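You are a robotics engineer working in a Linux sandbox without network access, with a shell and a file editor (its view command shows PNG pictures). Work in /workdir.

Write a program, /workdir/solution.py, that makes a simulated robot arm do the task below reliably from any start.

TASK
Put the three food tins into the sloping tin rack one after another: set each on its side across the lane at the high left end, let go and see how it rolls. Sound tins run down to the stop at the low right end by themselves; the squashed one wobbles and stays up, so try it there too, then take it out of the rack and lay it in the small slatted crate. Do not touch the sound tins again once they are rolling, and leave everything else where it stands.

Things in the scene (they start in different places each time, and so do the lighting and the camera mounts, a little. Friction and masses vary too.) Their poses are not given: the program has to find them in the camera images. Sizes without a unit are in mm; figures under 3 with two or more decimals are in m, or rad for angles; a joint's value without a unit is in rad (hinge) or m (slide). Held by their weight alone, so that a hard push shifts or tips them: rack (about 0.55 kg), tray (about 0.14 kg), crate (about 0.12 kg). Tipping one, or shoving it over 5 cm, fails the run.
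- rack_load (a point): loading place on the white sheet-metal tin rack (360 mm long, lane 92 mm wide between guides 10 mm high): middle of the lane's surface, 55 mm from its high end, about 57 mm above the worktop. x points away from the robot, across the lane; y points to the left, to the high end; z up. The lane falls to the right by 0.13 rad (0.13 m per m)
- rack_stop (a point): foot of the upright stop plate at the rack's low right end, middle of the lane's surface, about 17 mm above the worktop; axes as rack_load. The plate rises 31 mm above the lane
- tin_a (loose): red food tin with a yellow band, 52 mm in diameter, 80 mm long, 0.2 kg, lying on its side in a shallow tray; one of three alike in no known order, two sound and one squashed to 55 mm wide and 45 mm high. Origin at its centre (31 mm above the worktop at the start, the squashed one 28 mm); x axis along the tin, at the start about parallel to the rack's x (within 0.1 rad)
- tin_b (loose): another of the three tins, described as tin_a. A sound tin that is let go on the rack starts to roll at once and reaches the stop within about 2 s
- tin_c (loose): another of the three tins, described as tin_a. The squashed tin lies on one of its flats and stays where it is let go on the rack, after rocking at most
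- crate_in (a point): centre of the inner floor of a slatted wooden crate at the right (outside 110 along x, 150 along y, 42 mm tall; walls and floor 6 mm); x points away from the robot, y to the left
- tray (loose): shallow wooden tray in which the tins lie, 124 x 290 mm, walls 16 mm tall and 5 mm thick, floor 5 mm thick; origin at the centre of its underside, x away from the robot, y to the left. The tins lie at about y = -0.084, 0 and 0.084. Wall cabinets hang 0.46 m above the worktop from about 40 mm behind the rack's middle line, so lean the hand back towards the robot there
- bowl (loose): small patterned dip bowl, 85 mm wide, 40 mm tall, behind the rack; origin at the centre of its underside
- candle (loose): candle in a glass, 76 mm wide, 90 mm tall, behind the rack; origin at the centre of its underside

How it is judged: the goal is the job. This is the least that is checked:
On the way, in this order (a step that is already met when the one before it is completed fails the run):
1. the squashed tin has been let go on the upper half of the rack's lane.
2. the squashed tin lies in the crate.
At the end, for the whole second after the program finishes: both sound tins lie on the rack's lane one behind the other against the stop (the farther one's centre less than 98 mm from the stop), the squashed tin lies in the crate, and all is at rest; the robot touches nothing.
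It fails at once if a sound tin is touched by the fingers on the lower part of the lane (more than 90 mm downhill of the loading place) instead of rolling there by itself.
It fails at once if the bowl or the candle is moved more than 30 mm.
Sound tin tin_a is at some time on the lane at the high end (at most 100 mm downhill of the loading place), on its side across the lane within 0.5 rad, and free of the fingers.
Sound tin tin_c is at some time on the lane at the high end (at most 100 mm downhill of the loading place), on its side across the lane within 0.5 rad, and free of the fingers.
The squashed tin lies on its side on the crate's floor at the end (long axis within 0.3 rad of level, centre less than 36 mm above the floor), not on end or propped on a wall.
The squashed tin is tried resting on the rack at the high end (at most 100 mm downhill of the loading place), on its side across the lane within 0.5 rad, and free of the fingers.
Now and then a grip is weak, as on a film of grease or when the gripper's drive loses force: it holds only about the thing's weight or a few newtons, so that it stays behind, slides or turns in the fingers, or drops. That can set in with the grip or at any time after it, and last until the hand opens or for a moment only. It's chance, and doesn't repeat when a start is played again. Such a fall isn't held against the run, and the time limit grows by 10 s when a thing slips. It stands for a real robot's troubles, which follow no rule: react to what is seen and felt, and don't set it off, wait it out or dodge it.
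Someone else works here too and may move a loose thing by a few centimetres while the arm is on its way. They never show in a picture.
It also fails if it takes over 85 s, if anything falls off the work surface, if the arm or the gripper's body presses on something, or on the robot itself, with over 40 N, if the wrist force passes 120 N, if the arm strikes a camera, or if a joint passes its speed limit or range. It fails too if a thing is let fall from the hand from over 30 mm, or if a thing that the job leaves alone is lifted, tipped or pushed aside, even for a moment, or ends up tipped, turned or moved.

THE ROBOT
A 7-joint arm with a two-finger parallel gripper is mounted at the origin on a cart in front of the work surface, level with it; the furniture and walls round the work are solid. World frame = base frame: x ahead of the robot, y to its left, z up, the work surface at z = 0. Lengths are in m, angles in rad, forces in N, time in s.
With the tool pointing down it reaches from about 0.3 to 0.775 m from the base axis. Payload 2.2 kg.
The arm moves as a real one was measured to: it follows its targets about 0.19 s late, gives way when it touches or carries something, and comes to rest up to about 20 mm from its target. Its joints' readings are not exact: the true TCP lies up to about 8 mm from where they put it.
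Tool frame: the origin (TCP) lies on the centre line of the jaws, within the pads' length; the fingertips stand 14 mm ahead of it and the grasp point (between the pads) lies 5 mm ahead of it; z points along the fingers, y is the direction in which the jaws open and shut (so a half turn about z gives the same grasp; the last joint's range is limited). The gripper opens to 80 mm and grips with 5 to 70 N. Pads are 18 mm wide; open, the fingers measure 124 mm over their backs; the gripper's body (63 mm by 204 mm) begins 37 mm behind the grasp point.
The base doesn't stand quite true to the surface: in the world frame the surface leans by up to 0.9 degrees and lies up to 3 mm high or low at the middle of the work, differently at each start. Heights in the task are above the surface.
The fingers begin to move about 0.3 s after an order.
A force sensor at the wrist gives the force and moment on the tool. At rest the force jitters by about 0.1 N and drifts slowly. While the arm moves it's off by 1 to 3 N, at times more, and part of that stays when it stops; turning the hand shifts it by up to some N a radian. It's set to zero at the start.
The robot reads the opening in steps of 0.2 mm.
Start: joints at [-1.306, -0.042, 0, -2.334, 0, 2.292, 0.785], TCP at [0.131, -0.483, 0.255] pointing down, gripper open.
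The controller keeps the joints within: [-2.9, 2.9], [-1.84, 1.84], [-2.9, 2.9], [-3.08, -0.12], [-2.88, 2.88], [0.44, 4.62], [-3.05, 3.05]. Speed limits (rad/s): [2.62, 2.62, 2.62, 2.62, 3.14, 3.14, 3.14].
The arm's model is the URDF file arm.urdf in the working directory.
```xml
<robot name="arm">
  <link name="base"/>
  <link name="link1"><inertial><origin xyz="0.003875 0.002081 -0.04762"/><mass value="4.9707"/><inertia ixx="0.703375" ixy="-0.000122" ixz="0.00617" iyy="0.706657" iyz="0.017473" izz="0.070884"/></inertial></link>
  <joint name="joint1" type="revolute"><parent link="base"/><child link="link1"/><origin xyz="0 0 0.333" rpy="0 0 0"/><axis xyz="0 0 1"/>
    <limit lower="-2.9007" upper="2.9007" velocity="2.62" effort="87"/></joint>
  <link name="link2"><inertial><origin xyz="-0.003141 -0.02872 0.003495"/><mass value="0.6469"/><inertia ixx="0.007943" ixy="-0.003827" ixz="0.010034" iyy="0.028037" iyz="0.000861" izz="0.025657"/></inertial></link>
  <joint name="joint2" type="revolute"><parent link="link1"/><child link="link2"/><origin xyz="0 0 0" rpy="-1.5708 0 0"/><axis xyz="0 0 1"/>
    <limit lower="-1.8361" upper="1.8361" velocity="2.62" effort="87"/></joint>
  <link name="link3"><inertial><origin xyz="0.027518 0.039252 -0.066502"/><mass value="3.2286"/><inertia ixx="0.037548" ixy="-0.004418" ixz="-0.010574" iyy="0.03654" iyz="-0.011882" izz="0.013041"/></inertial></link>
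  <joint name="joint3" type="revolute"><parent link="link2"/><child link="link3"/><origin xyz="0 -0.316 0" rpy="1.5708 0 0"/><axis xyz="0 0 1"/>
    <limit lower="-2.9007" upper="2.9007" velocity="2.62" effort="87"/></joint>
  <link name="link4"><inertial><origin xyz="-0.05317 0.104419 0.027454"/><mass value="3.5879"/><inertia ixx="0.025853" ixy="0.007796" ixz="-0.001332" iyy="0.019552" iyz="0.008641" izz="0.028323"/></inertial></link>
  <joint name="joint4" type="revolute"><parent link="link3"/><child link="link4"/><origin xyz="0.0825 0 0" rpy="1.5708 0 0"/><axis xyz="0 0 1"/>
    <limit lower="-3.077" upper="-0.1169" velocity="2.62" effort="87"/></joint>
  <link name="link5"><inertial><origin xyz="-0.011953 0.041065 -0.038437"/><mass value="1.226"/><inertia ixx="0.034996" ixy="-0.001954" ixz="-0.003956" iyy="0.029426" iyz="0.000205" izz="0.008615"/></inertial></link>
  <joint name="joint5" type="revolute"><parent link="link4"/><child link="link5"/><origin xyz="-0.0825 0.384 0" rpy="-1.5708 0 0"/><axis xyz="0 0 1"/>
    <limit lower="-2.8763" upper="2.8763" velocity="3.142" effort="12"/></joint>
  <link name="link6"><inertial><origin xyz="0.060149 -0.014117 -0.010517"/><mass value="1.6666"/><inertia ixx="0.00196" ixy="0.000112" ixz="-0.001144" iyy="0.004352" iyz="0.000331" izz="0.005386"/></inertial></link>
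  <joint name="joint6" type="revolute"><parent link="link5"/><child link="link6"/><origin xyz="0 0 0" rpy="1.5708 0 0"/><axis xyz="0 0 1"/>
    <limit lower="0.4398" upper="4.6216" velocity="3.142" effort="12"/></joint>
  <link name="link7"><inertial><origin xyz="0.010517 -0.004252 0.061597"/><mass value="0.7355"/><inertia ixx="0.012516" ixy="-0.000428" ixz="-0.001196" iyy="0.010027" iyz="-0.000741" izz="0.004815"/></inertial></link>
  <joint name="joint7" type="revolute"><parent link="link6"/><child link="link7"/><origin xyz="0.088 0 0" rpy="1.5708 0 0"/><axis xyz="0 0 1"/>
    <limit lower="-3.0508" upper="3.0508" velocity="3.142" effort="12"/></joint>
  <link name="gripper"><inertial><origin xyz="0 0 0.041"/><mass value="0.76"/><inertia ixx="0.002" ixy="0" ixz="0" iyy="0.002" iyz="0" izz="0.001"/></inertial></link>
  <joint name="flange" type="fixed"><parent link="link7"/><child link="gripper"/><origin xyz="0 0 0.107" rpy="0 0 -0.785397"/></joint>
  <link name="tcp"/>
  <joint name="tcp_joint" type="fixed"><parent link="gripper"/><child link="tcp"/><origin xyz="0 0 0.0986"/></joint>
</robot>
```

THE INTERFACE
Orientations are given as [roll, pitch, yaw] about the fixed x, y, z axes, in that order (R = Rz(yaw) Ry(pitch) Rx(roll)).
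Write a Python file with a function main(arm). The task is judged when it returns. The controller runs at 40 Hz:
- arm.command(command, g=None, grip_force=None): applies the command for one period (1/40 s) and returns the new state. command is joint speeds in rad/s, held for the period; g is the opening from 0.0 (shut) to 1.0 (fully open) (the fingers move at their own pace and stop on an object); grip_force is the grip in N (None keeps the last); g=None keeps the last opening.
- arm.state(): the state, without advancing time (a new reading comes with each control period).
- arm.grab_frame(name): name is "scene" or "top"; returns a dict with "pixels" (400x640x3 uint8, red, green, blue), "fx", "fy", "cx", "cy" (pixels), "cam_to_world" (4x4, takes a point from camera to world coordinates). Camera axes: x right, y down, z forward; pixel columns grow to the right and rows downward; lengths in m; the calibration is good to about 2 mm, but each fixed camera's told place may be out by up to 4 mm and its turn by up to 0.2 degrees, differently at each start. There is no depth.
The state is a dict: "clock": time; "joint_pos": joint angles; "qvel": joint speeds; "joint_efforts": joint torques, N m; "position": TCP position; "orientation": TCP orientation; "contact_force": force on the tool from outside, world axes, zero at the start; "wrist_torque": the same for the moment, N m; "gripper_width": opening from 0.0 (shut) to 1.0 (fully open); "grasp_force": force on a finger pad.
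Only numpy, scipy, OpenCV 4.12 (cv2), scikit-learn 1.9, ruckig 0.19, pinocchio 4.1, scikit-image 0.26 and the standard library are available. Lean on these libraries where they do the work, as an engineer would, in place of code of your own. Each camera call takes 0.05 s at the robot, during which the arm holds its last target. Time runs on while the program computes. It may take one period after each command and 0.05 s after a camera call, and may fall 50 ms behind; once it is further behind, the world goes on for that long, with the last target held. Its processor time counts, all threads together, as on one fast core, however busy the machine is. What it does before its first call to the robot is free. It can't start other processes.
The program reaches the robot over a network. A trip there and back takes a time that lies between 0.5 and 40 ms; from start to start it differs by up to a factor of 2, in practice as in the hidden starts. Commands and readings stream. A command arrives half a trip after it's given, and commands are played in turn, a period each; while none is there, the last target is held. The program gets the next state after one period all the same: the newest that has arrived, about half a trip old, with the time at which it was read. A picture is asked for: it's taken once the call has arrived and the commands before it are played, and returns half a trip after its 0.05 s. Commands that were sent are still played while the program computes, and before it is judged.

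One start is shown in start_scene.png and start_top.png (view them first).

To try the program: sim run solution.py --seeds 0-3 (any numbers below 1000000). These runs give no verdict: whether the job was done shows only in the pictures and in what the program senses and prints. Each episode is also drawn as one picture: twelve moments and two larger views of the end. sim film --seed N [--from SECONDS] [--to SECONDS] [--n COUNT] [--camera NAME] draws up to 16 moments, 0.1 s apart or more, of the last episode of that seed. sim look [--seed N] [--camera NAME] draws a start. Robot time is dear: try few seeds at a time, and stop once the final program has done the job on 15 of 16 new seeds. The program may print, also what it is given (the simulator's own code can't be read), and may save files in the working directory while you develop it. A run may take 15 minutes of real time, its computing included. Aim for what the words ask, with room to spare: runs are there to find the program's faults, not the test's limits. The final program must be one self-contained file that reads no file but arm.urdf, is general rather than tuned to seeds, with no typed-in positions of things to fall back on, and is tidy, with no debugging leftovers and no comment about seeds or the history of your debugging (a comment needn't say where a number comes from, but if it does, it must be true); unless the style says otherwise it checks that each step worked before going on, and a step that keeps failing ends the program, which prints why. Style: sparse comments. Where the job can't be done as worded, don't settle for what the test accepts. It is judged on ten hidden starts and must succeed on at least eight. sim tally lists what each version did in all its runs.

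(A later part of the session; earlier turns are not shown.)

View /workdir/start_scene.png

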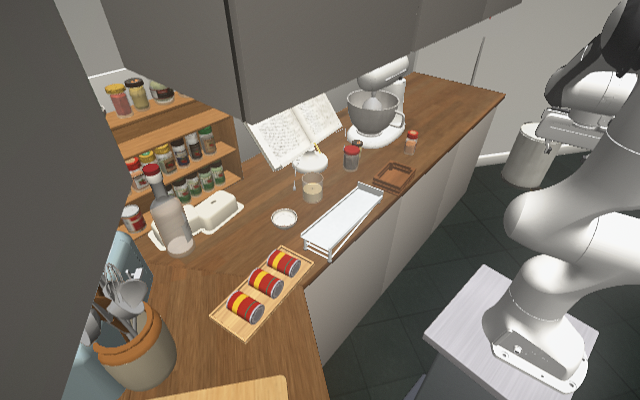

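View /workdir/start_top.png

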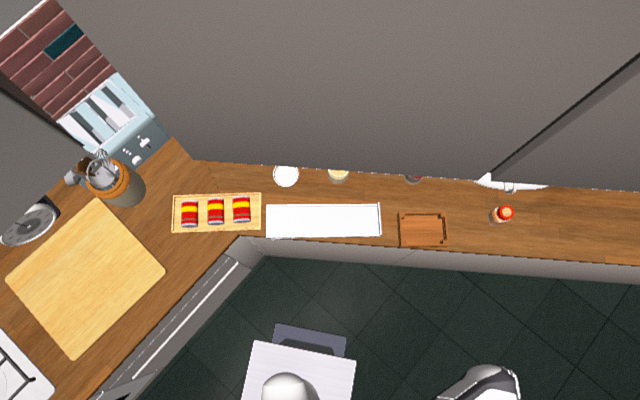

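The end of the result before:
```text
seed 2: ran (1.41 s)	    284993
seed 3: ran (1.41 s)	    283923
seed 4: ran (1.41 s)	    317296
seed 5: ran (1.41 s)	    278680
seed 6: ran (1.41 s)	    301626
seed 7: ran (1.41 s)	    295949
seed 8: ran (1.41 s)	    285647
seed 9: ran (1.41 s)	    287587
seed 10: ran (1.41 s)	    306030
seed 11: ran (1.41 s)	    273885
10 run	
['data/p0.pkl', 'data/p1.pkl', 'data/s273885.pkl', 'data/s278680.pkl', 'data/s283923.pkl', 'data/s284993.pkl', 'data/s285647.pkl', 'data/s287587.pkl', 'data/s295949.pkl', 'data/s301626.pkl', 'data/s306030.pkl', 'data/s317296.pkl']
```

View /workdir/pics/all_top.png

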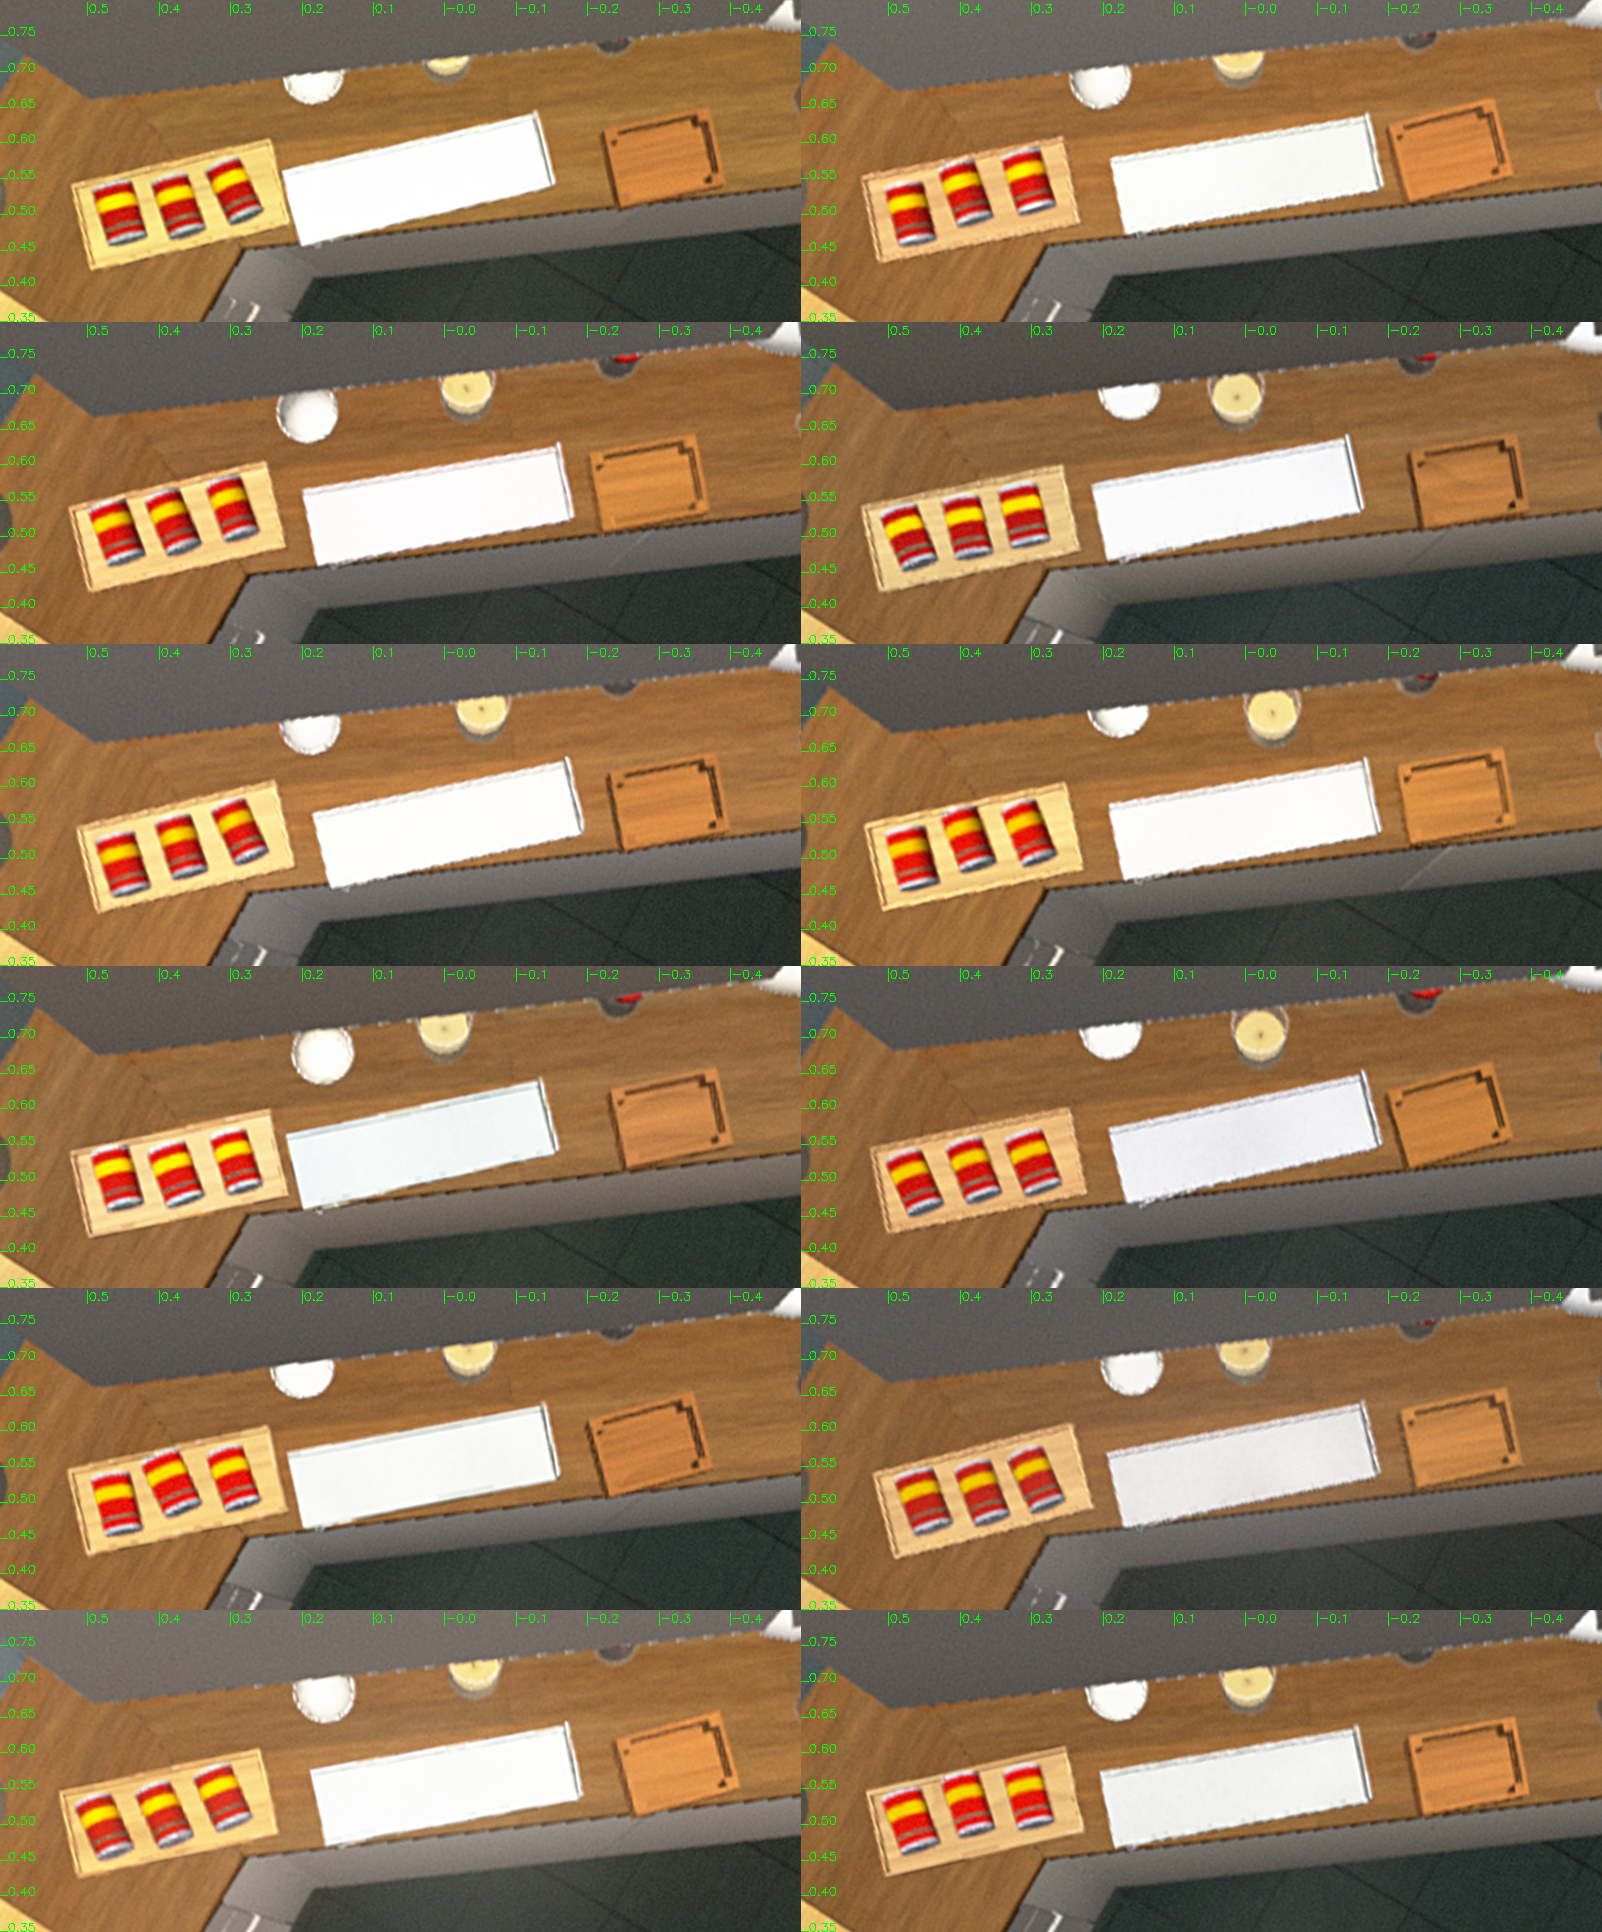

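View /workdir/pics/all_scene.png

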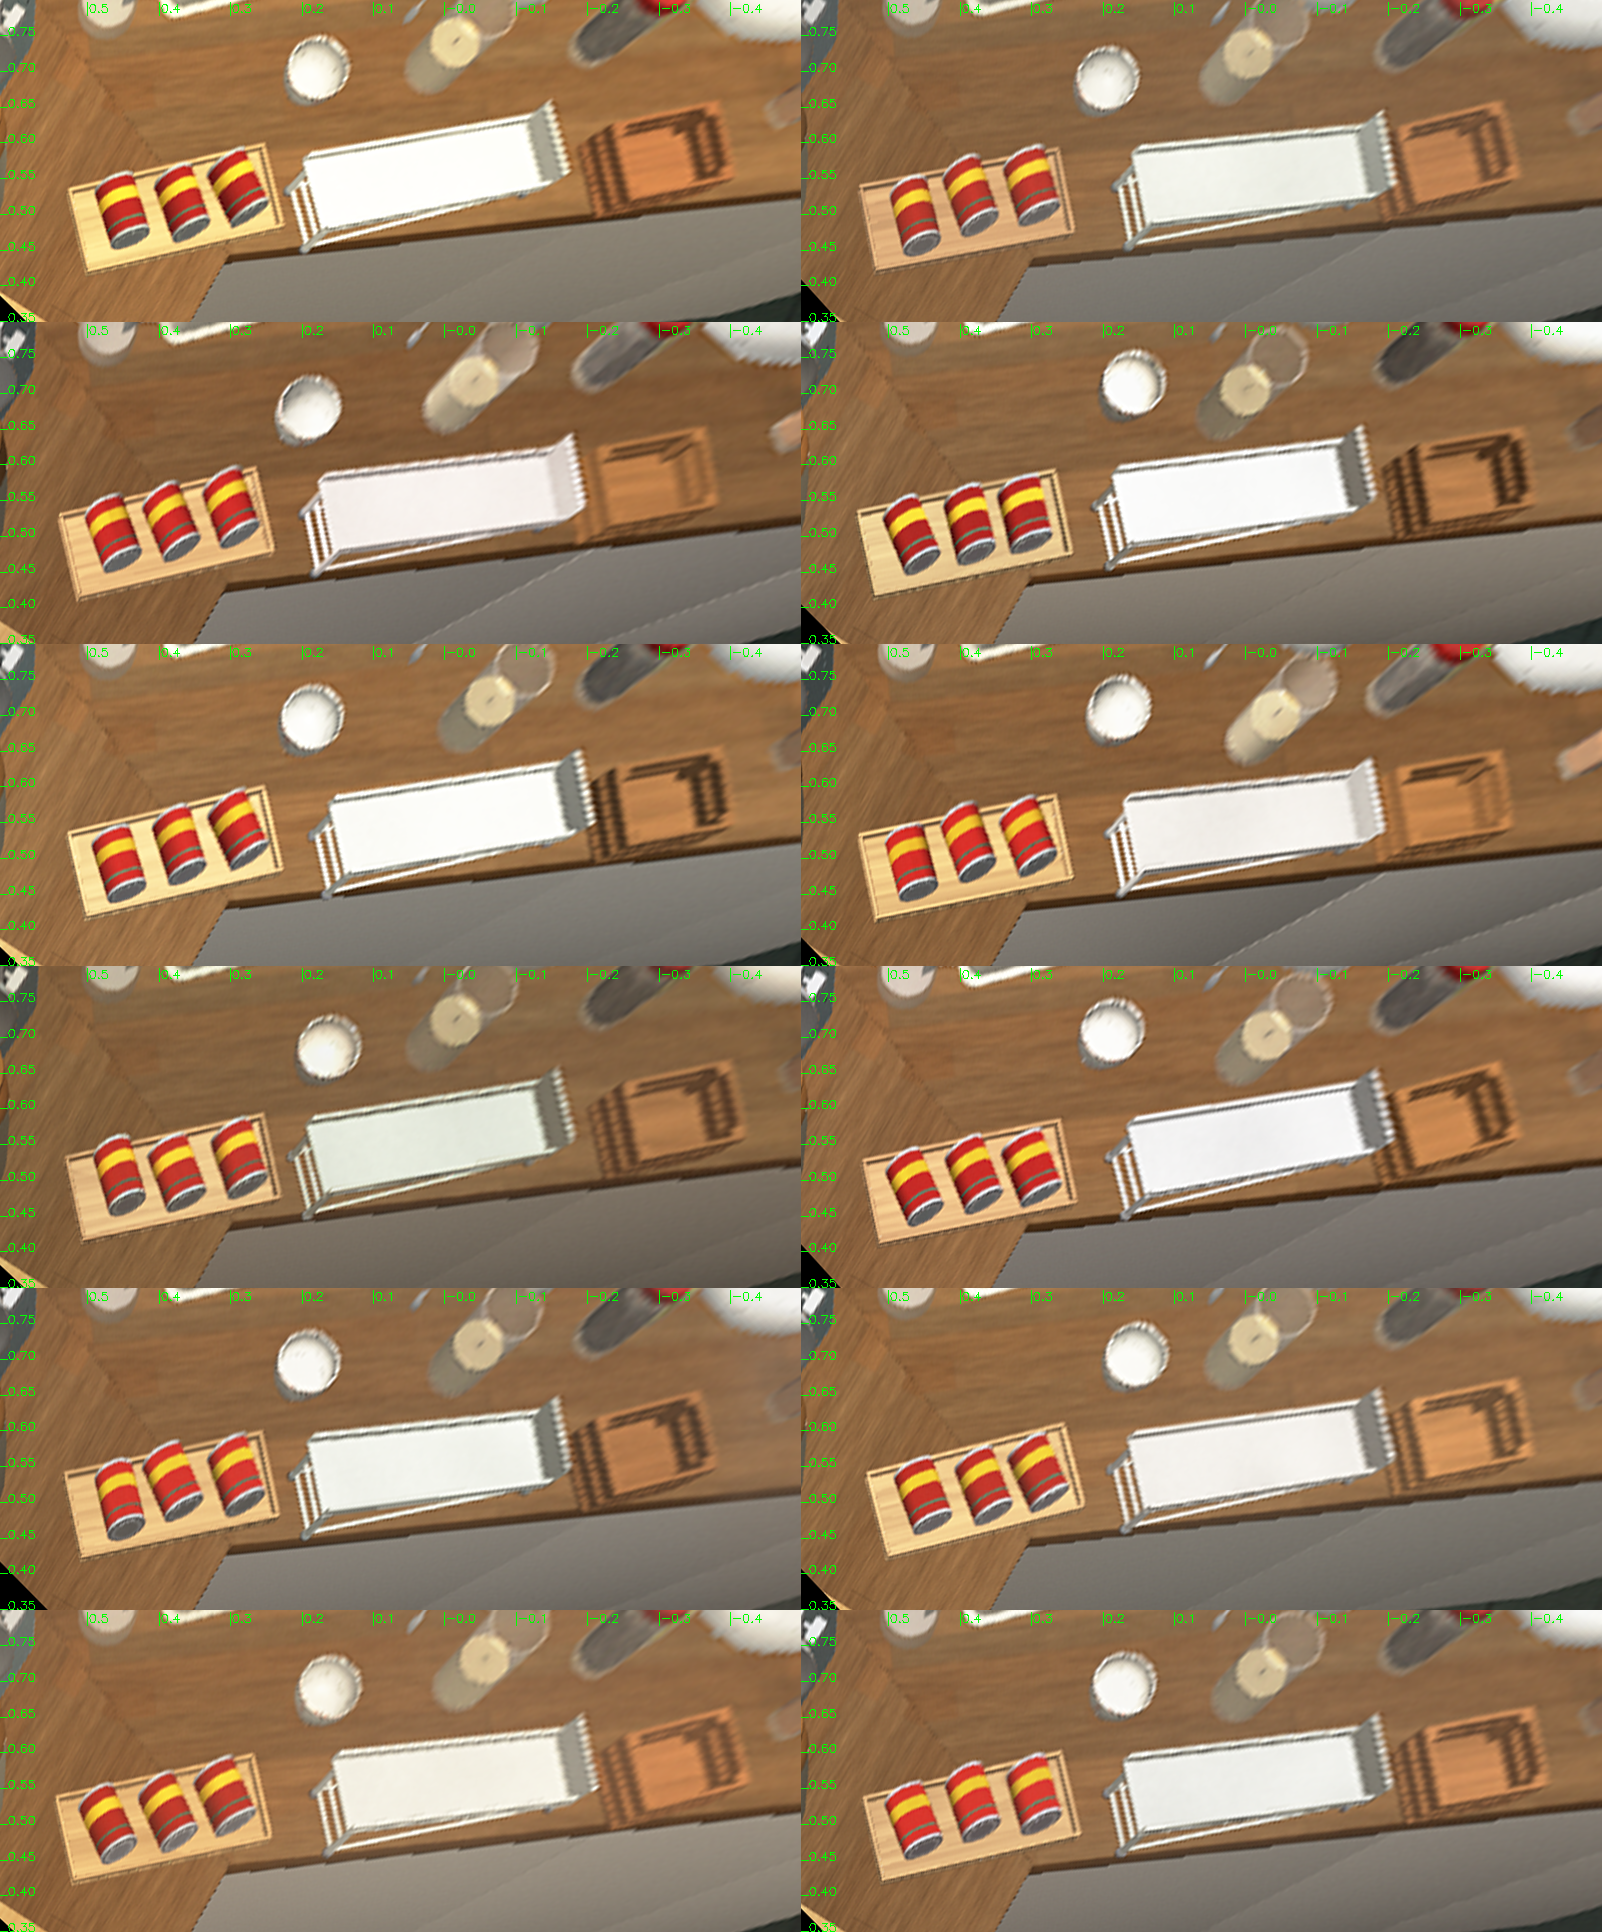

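```bash
cd /workdir; cat > z.py <<'E'
import pickle,glob,cv2,numpy as np
fs=sorted(glob.glob('data/[ps]*.pkl'))
d=pickle.load(open(fs[9],'rb'))
im=d['scene'][0]['pixels'][...,::-1]
a=cv2.resize(im[235:345,205:320],None,fx=8,fy=8,interpolation=cv2.INTER_NEAREST)
b=cv2.resize(im[165:275,280:395],None,fx=8,fy=8,interpolation=cv2.INTER_NEAREST)
f=im.astype(float); r=(f[...,2]-f[...,1])/(f[...,2]+f[...,1]+1)
c=cv2.resize(np.uint8(np.clip(r*300,0,255))[235:345,205:320],None,fx=8,fy=8,interpolation=cv2.INTER_NEAREST)
im=d['top'][0]['pixels'][...,::-1]
e=cv2.resize(im[160:270,165:280],None,fx=8,fy=8,interpolation=cv2.INTER_NEAREST)
cv2.imwrite('pics/z.png',np.vstack([np.hstack([a,b]),np.hstack([np.dstack([c]*3),e])]))
for f in fs:
    d=pickle.load(open(f,'rb'))
    for n in ('top','scene'):
        p=d[n][0]['pixels'].astype(float); r=(p[...,0]-p[...,1])/(p[...,0]+p[...,1]+1)
        w=(slice(180,250),slice(160,290)) if n=='top' else (slice(235,345),slice(200,320))
        x=r[w]; print(n,np.percentile(x[x>0.4],[25,50,75]).round(2),np.percentile(x[x<.4],[25,50,75,90]).round(2),end=' ')
    print()
E
python3 z.py
```

View /workdir/pics/z.png

```text
top [0.64 0.75 0.8 ] [0.03 0.08 0.17 0.18] scene [0.61 0.63 0.65] [0.09 0.17 0.18 0.19] 
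top [0.63 0.75 0.82] [0.1  0.17 0.19 0.2 ] scene [0.51 0.53 0.55] [0.12 0.15 0.16 0.17] 
top [0.62 0.77 0.85] [0.06 0.17 0.19 0.2 ] scene [0.63 0.65 0.66] [0.11 0.17 0.18 0.18] 
top [0.61 0.75 0.81] [0.06 0.15 0.17 0.18] scene [0.62 0.64 0.66] [0.08 0.15 0.16 0.17] 
top [0.63 0.75 0.81] [0.04 0.17 0.19 0.2 ] scene [0.6  0.62 0.64] [0.06 0.15 0.16 0.17] 
top [0.62 0.77 0.85] [0.05 0.16 0.19 0.2 ] scene [0.63 0.64 0.66] [0.09 0.16 0.17 0.18] 
top [0.61 0.75 0.82] [0.05 0.15 0.17 0.18] scene [0.54 0.56 0.58] [0.09 0.14 0.15 0.16] 
top [0.64 0.78 0.85] [0.09 0.16 0.19 0.2 ] scene [0.63 0.65 0.67] [0.1  0.16 0.17 0.18] 
top [0.66 0.79 0.86] [0.04 0.12 0.18 0.2 ] scene [0.56 0.59 0.6 ] [0.09 0.15 0.16 0.17] 
top [0.57 0.63 0.66] [0.03 0.14 0.18 0.19] scene [0.53 0.56 0.59] [0.1  0.15 0.16 0.17] 
top [0.55 0.62 0.65] [0.06 0.15 0.18 0.19] scene [0.49 0.52 0.55] [0.11 0.16 0.17 0.18] 
top [0.64 0.78 0.85] [0.09 0.16 0.18 0.19] scene [0.57 0.59 0.61] [0.11 0.15 0.16 0.17]
```

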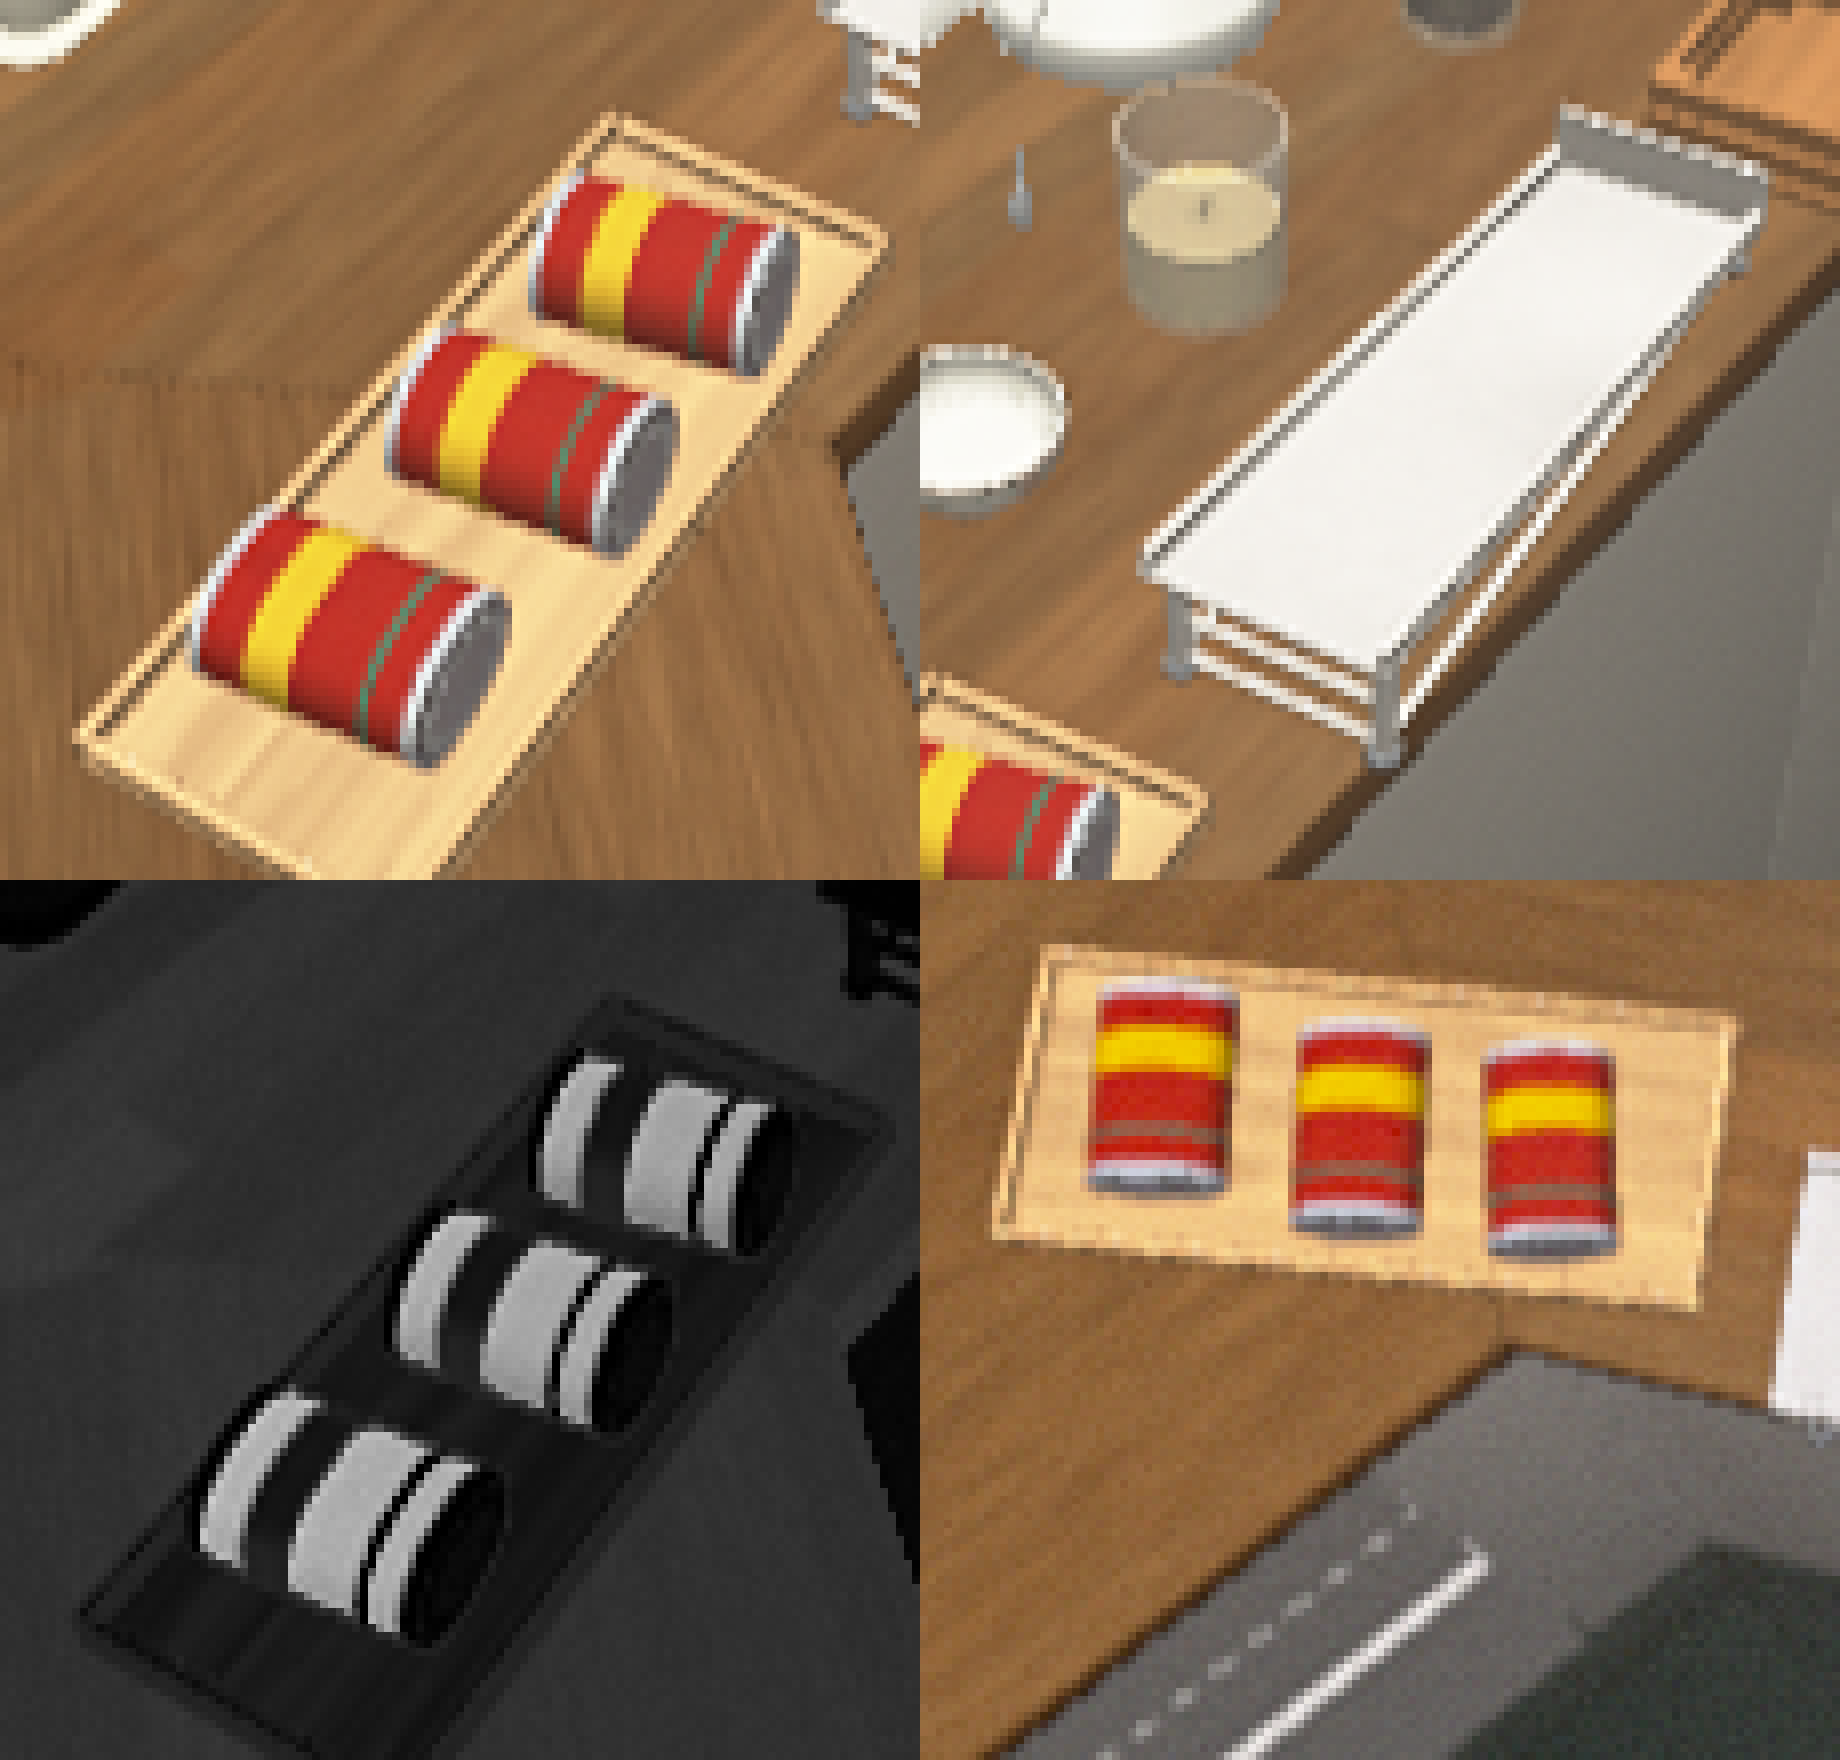

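```bash
cd /workdir; cat > vis.py <<'E'
import cv2
import numpy as np
from scipy.optimize import least_squares
from scipy.special import expit
from scipy.ndimage import map_coordinates

SLOPE = 0.13
LOAD_HEIGHT = 0.057
LANE_UP, LANE_DOWN = 0.055, 0.305
GUIDE_HEIGHT = 0.010
RACK_HALF = 0.050
SOUND, SQUASHED = (0.026, 0.026), (0.0275, 0.0225)
RED_BANDS = ((-0.036, -0.0235), (-0.020, 0.006), (0.023, 0.036))

def rot(yaw=0.0, pitch=0.0, roll=0.0):
    cy, sy, cp, sp, cr, sr = np.cos(yaw), np.sin(yaw), np.cos(pitch), np.sin(pitch), np.cos(roll), np.sin(roll)
    return np.array([[cy * cp, cy * sp * sr - sy * cr, cy * sp * cr + sy * sr],
                     [sy * cp, sy * sp * sr + cy * cr, sy * sp * cr - cy * sr],
                     [-sp, cp * sr, cp * cr]])

class View:
    def __init__(self, frame, shift=(0, 0, 0)):
        pose = np.asarray(frame["cam_to_world"], float)
        self.R, self.eye = pose[:3, :3], pose[:3, 3] + shift
        self.f = np.array([frame["fx"], frame["fy"]])
        self.c = np.array([frame["cx"], frame["cy"]])
        self.rgb = np.asarray(frame["pixels"], np.float32)
        r, g, b = cv2.split(self.rgb)
        self.red = np.clip(((r - g) / (r + g + 1) - 0.24) / 0.26, 0, 1)

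    def project(self, points):
        p = (points - self.eye) @ self.R
        return p[..., :2] / p[..., 2:] * self.f + self.c

    def rays(self, uv):
        xy = (uv - self.c) / self.f
        return np.concatenate([xy, np.ones_like(xy[..., :1])], -1) @ self.R.T

    def on_plane(self, uv, z):
        d = self.rays(uv)
        return self.eye + d * ((z - self.eye[2]) / d[..., 2:])

    def sample(self, image, points):
        uv = self.project(points).astype(np.float32)
        return cv2.remap(image, uv[..., 0], uv[..., 1], cv2.INTER_LINEAR)

def label_image(eye, rays, pixel, centre, R, radii, bands=RED_BANDS):
    scale = np.array([1, 1 / radii[0], 1 / radii[1]])
    o, d = (eye - centre) @ R * scale, rays @ R * scale
    dd = d[:, 1] ** 2 + d[:, 2] ** 2
    t = -(d[:, 1] * o[1] + d[:, 2] * o[2]) / dd
    miss2 = np.maximum(o[1] ** 2 + o[2] ** 2 - t * t * dd, 0)
    along = o[0] + d[:, 0] * (t - np.sqrt(np.maximum(1 - miss2, 0.01) / dd))
    soft = 0.33 * pixel
    red = sum(expit((along - a) / soft) - expit((along - b) / soft) for a, b in bands)
    return red * expit((1 - np.sqrt(miss2)) * radii[1] / soft)

def patch(view, centre, reach):
    pixel = (centre - view.eye) @ view.R[:, 2] / view.f[0]
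    u, v = np.rint(view.project(centre)).astype(int); n = int(reach / pixel)
    U, V = np.meshgrid(np.arange(u - n, u + n + 1), np.arange(v - n, v + n + 1))
    return U.ravel(), V.ravel(), pixel
E
cat > t1.py <<'E'
from vis import *
import pickle,glob
np.set_printoptions(precision=1,suppress=True,linewidth=200)
B=[]
for f in sorted(glob.glob('data/[ps]*.pkl')):
    d=pickle.load(open(f,'rb')); top,sc=View(d['top'][0]),View(d['scene'][0])
    m=cv2.morphologyEx(np.uint8(top.red>.5),cv2.MORPH_CLOSE,np.ones((9,1)))
    n,l,st,ce=cv2.connectedComponentsWithStats(m)
    P=[top.on_plane(ce[i],0.045) for i in range(1,n) if st[i,4]>200]; P=sorted([p for p in P if .2<p[1]<.6 and p[0]<.62],key=lambda p:p[1])
    print(f)
    for p in P:
        out=[]
        for v in (top,sc):
            c=np.r_[p[:2],.03]; x=np.r_[c[:2],.17,.026,.026,np.ravel(RED_BANDS)[1:-1],.036]
            for it in range(3):
                U,V,px=patch(v,np.r_[x[:2],.03],.06); rays=v.rays(np.c_[U,V].astype(float))
                def mod(x,px=px,rays=rays):
                    b=np.r_[-x[9],x[5:10]].reshape(3,2)
                    return label_image(v.eye,rays,px,np.r_[x[:2],.005+x[4]],rot(x[2]),x[3:5],b)
                k=label_image(v.eye,rays,px,np.r_[x[:2],.03],rot(x[2]),(.031,.031),[(-.043,.043)])>.5
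                rays=rays[k]; obs=v.red[V[k],U[k]]
                x0=x.copy()
                if it==0:
                    r=least_squares(lambda y:mod(np.r_[y,x0[3:]],px*2,rays)-obs,x[:3],x_scale=[.001,.001,.03]); x[:3]=r.x
                else:
                    r=least_squares(lambda y:np.r_[mod(y,px,rays)-obs,(y[3:5]-.026)*100],x,x_scale=[.001,.001,.03]+[.001]*7); x=r.x
            print('   ',x*1000,round(r.cost/len(obs),4),end=''); out.append(x)
        print(); B.append(out)
print(np.median(B,0)*1000)
E
python3 t1.py
```

```text
data/p0.pkl
    [533.4 292.4 438.9  24.4  25.1 -25.1 -19.2   2.5  22.1  33.4] 0.006    [537.4 288.6 449.3  24.9  24.9 -24.1 -19.7   3.2  20.6  34.7] 0.0084
    [511.4 369.8 327.6  24.6  26.7 -24.5 -18.4   2.2  22.   33.5] 0.0068    [517.2 366.  346.3  25.2  24.1 -24.5 -19.7   3.2  20.9  34.5] 0.0072
    [502.2 452.6 300.2  26.1  24.6 -25.3 -19.1   2.4  21.7  33.5] 0.0069    [507.1 449.2 302.1  27.3  22.  -24.  -19.5   3.2  21.1  34.4] 0.0075
data/p1.pkl
    [545.6 301.9 299.   26.7  24.7 -24.9 -19.3   2.8  22.1  33.8] 0.0064    [542.2 297.  289.8  27.3  22.  -24.6 -19.7   3.1  21.6  34.9] 0.0059
    [529.7 389.6 339.5  25.   25.3 -24.9 -19.9   2.4  21.9  33.9] 0.0057    [526.5 383.7 343.7  25.3  24.3 -24.6 -19.6   3.4  21.4  35. ] 0.0065
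    [501.  467.3 248.4  25.   24.6 -24.8 -19.3   2.3  21.8  34.1] 0.0067    [498.2 460.9 247.9  25.4  24.5 -24.7 -19.8   3.4  21.3  34.9] 0.0055
data/s273885.pkl
    [539.  294.9 342.4  24.7  25.3 -24.3 -19.5   2.2  21.3  33.7] 0.0066    [539.8 298.2 345.3  25.2  24.8 -24.1 -19.5   3.3  20.8  34.4] 0.0091
    [520.  378.9 400.5  24.6  24.3 -24.4 -19.8   2.6  21.7  33.6] 0.0066    [520.7 381.6 407.5  25.3  24.4 -24.3 -19.7   3.3  20.7  34.6] 0.0086
    [506.7 459.6 347.7  26.4  20.1 -24.3 -19.1   2.6  21.5  34.1] 0.0081    [505.  462.2 354.8  27.1  23.1 -23.8 -19.8   3.3  20.9  34.4] 0.0084
data/s278680.pkl
    [529.9 308.4 236.6  26.8  23.3 -25.5 -19.1   1.9  21.7  33.7] 0.0083    [533.1 306.6 243.   27.3  22.3 -24.7 -19.4   3.3  21.3  34.8] 0.0085
    [512.8 387.5 236.5  24.7  25.2 -25.3 -18.9   2.6  22.3  33.6] 0.0062    [516.5 384.7 244.2  25.5  24.8 -24.6 -19.7   3.2  21.5  35. ] 0.008
    [498.8 469.7 398.1  24.7  23.9 -24.8 -18.2   2.7  22.7  33.8] 0.0071    [502.2 466.2 401.9  25.7  24.5 -24.6 -19.9   3.4  21.3  35.2] 0.0071
data/s283923.pkl
    [538.  284.6 435.7  24.3  24.5 -24.7 -19.1   2.3  21.4  34.3] 0.0063    [539.7 288.4 425.5  25.3  24.8 -24.7 -20.1   3.4  20.8  35.1] 0.0077
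    [516.1 366.3 316.4  24.4  25.2 -24.8 -19.7   2.7  21.6  34. ] 0.0063    [518.8 370.  304.8  25.3  24.4 -24.6 -19.8   3.2  21.   35. ] 0.0078
    [492.1 449.3 305.5  26.6  22.3 -25.  -19.4   3.2  21.5  33.7] 0.008    [494.4 453.4 300.2  27.4  21.6 -24.5 -19.7   3.6  21.   35.1] 0.0079
data/s284993.pkl
    [535.8 302.  379.   24.7  24.6 -24.2 -20.1   3.   21.5  34. ] 0.0069    [530.3 303.  378.   25.2  24.6 -24.1 -19.9   3.7  20.9  34.9] 0.0091
    [527.2 386.5 355.2  25.   24.8 -24.4 -19.9   2.7  21.7  34.3] 0.0064    [522.5 386.9 352.7  25.5  24.5 -24.5 -20.1   3.4  20.5  35. ] 0.0081
    [500.2 465.6 262.   26.7  23.1 -24.8 -19.6   2.8  21.5  34.5] 0.0085    [496.  465.8 263.9  27.3  22.1 -24.1 -20.    3.6  20.7  35.2] 0.0083
data/s285647.pkl
    [526.9 289.6 314.9  24.6  25.  -24.4 -19.4   2.2  21.4  33.9] 0.0068    [531.2 286.  307.3  24.9  24.6 -24.6 -19.7   3.2  21.1  34.7] 0.0064
    [508.9 374.4 356.5  26.8  23.8 -24.2 -19.5   2.3  21.8  33.7] 0.0076    [512.9 372.5 357.7  27.1  22.4 -24.5 -19.8   3.2  21.1  34.6] 0.0071
    [502.9 456.4 285.3  24.8  25.1 -24.4 -19.9   2.2  21.5  33.8] 0.0071    [507.1 453.6 288.6  25.3  24.5 -24.4 -19.7   3.3  21.   34.6] 0.0063
data/s287587.pkl
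    [526.  295.8 360.3  26.9  23.2 -25.1 -19.1   2.7  21.3  33.7] 0.0071    [519.2 297.5 368.4  27.4  22.5 -23.9 -19.7   3.5  20.8  34.5] 0.009
    [513.9 378.2 379.8  25.2  26.3 -24.4 -18.7   2.6  21.6  33.9] 0.0071    [508.3 379.5 373.8  25.4  24.8 -24.1 -20.1   3.3  20.7  34.7] 0.0079
    [497.8 462.3 405.6  24.7  23.6 -24.5 -19.1   2.6  21.7  33.7] 0.0062    [490.  462.6 419.4  25.3  25.4 -24.1 -19.7   3.5  20.5  34.7] 0.007
data/s295949.pkl
    [533.8 293.3 341.3  25.3  25.1 -24.7 -19.3   3.   21.8  34.2] 0.0067    [537.8 290.2 332.5  25.6  24.5 -24.7 -20.    3.5  21.1  35.2] 0.0076
    [526.8 381.4 434.2  27.3  22.5 -24.3 -19.8   2.8  21.9  34.1] 0.0077    [530.6 378.2 410.9  27.6  22.8 -24.5 -20.2   3.2  21.   35.4] 0.0083
    [497.7 456.4 245.5  25.1  25.3 -24.9 -19.6   2.8  21.8  34.5] 0.007    [503.8 452.8 238.5  25.8  24.4 -24.6 -20.2   3.4  21.3  35.3] 0.0069
data/s301626.pkl
    [533.2 292.  422.1  24.6  23.5 -25.6 -19.2   2.5  21.6  33.7] 0.0056    [542.4 289.2 427.   25.   24.6 -24.9 -19.6   3.5  21.4  34.8] 0.0071
    [514.  367.5 367.4  24.5  24.4 -24.8 -18.7   2.3  21.8  33.9] 0.0058    [523.5 365.6 361.1  25.1  24.8 -24.6 -19.8   3.4  21.2  34.9] 0.007
    [501.8 450.5 355.7  26.5  22.2 -24.4 -18.5   2.7  22.3  33.6] 0.0072    [512.2 449.7 358.   27.6  21.7 -24.7 -19.9   3.4  21.1  35.1] 0.0081
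data/s306030.pkl
    [538.4 309.1 407.9  26.4  22.7 -24.9 -19.1   2.1  22.1  33.7] 0.0059    [542.6 305.1 416.6  27.3  21.1 -24.9 -19.5   3.   21.3  34.8] 0.007
    [514.2 390.8 423.1  24.6  24.5 -25.4 -19.5   2.1  21.7  33.8] 0.0053    [517.9 386.3 431.   25.4  24.4 -24.6 -19.8   3.   21.3  34.9] 0.0058
    [497.2 474.4 416.3  24.7  25.1 -25.5 -19.3   2.   21.5  33.7] 0.0054    [501.1 470.5 423.6  25.4  24.5 -24.6 -19.7   3.3  21.3  35.1] 0.0055
data/s317296.pkl
    [538.1 301.  264.8  25.2  26.7 -24.1 -19.1   2.8  21.3  33.6] 0.0061    [542.3 295.  274.9  25.3  24.7 -24.5 -19.6   3.4  21.1  34.8] 0.0072
    [528.2 386.8 313.   25.   25.6 -24.3 -19.4   2.7  21.2  34. ] 0.0064    [531.2 381.  319.5  25.3  24.8 -24.4 -20.    3.4  20.8  34.9] 0.007
    [505.4 467.5 362.3  26.9  23.5 -24.6 -19.7   2.6  21.3  34. ] 0.008    [507.  462.8 367.9  27.4  22.7 -24.3 -19.9   3.4  20.7  35. ] 0.0081
[[515.2 380.1 351.4  25.   24.6 -24.7 -19.3   2.6  21.7  33.8]
 [519.  380.2 353.7  25.4  24.4 -24.5 -19.8   3.4  21.1  34.9]]
```

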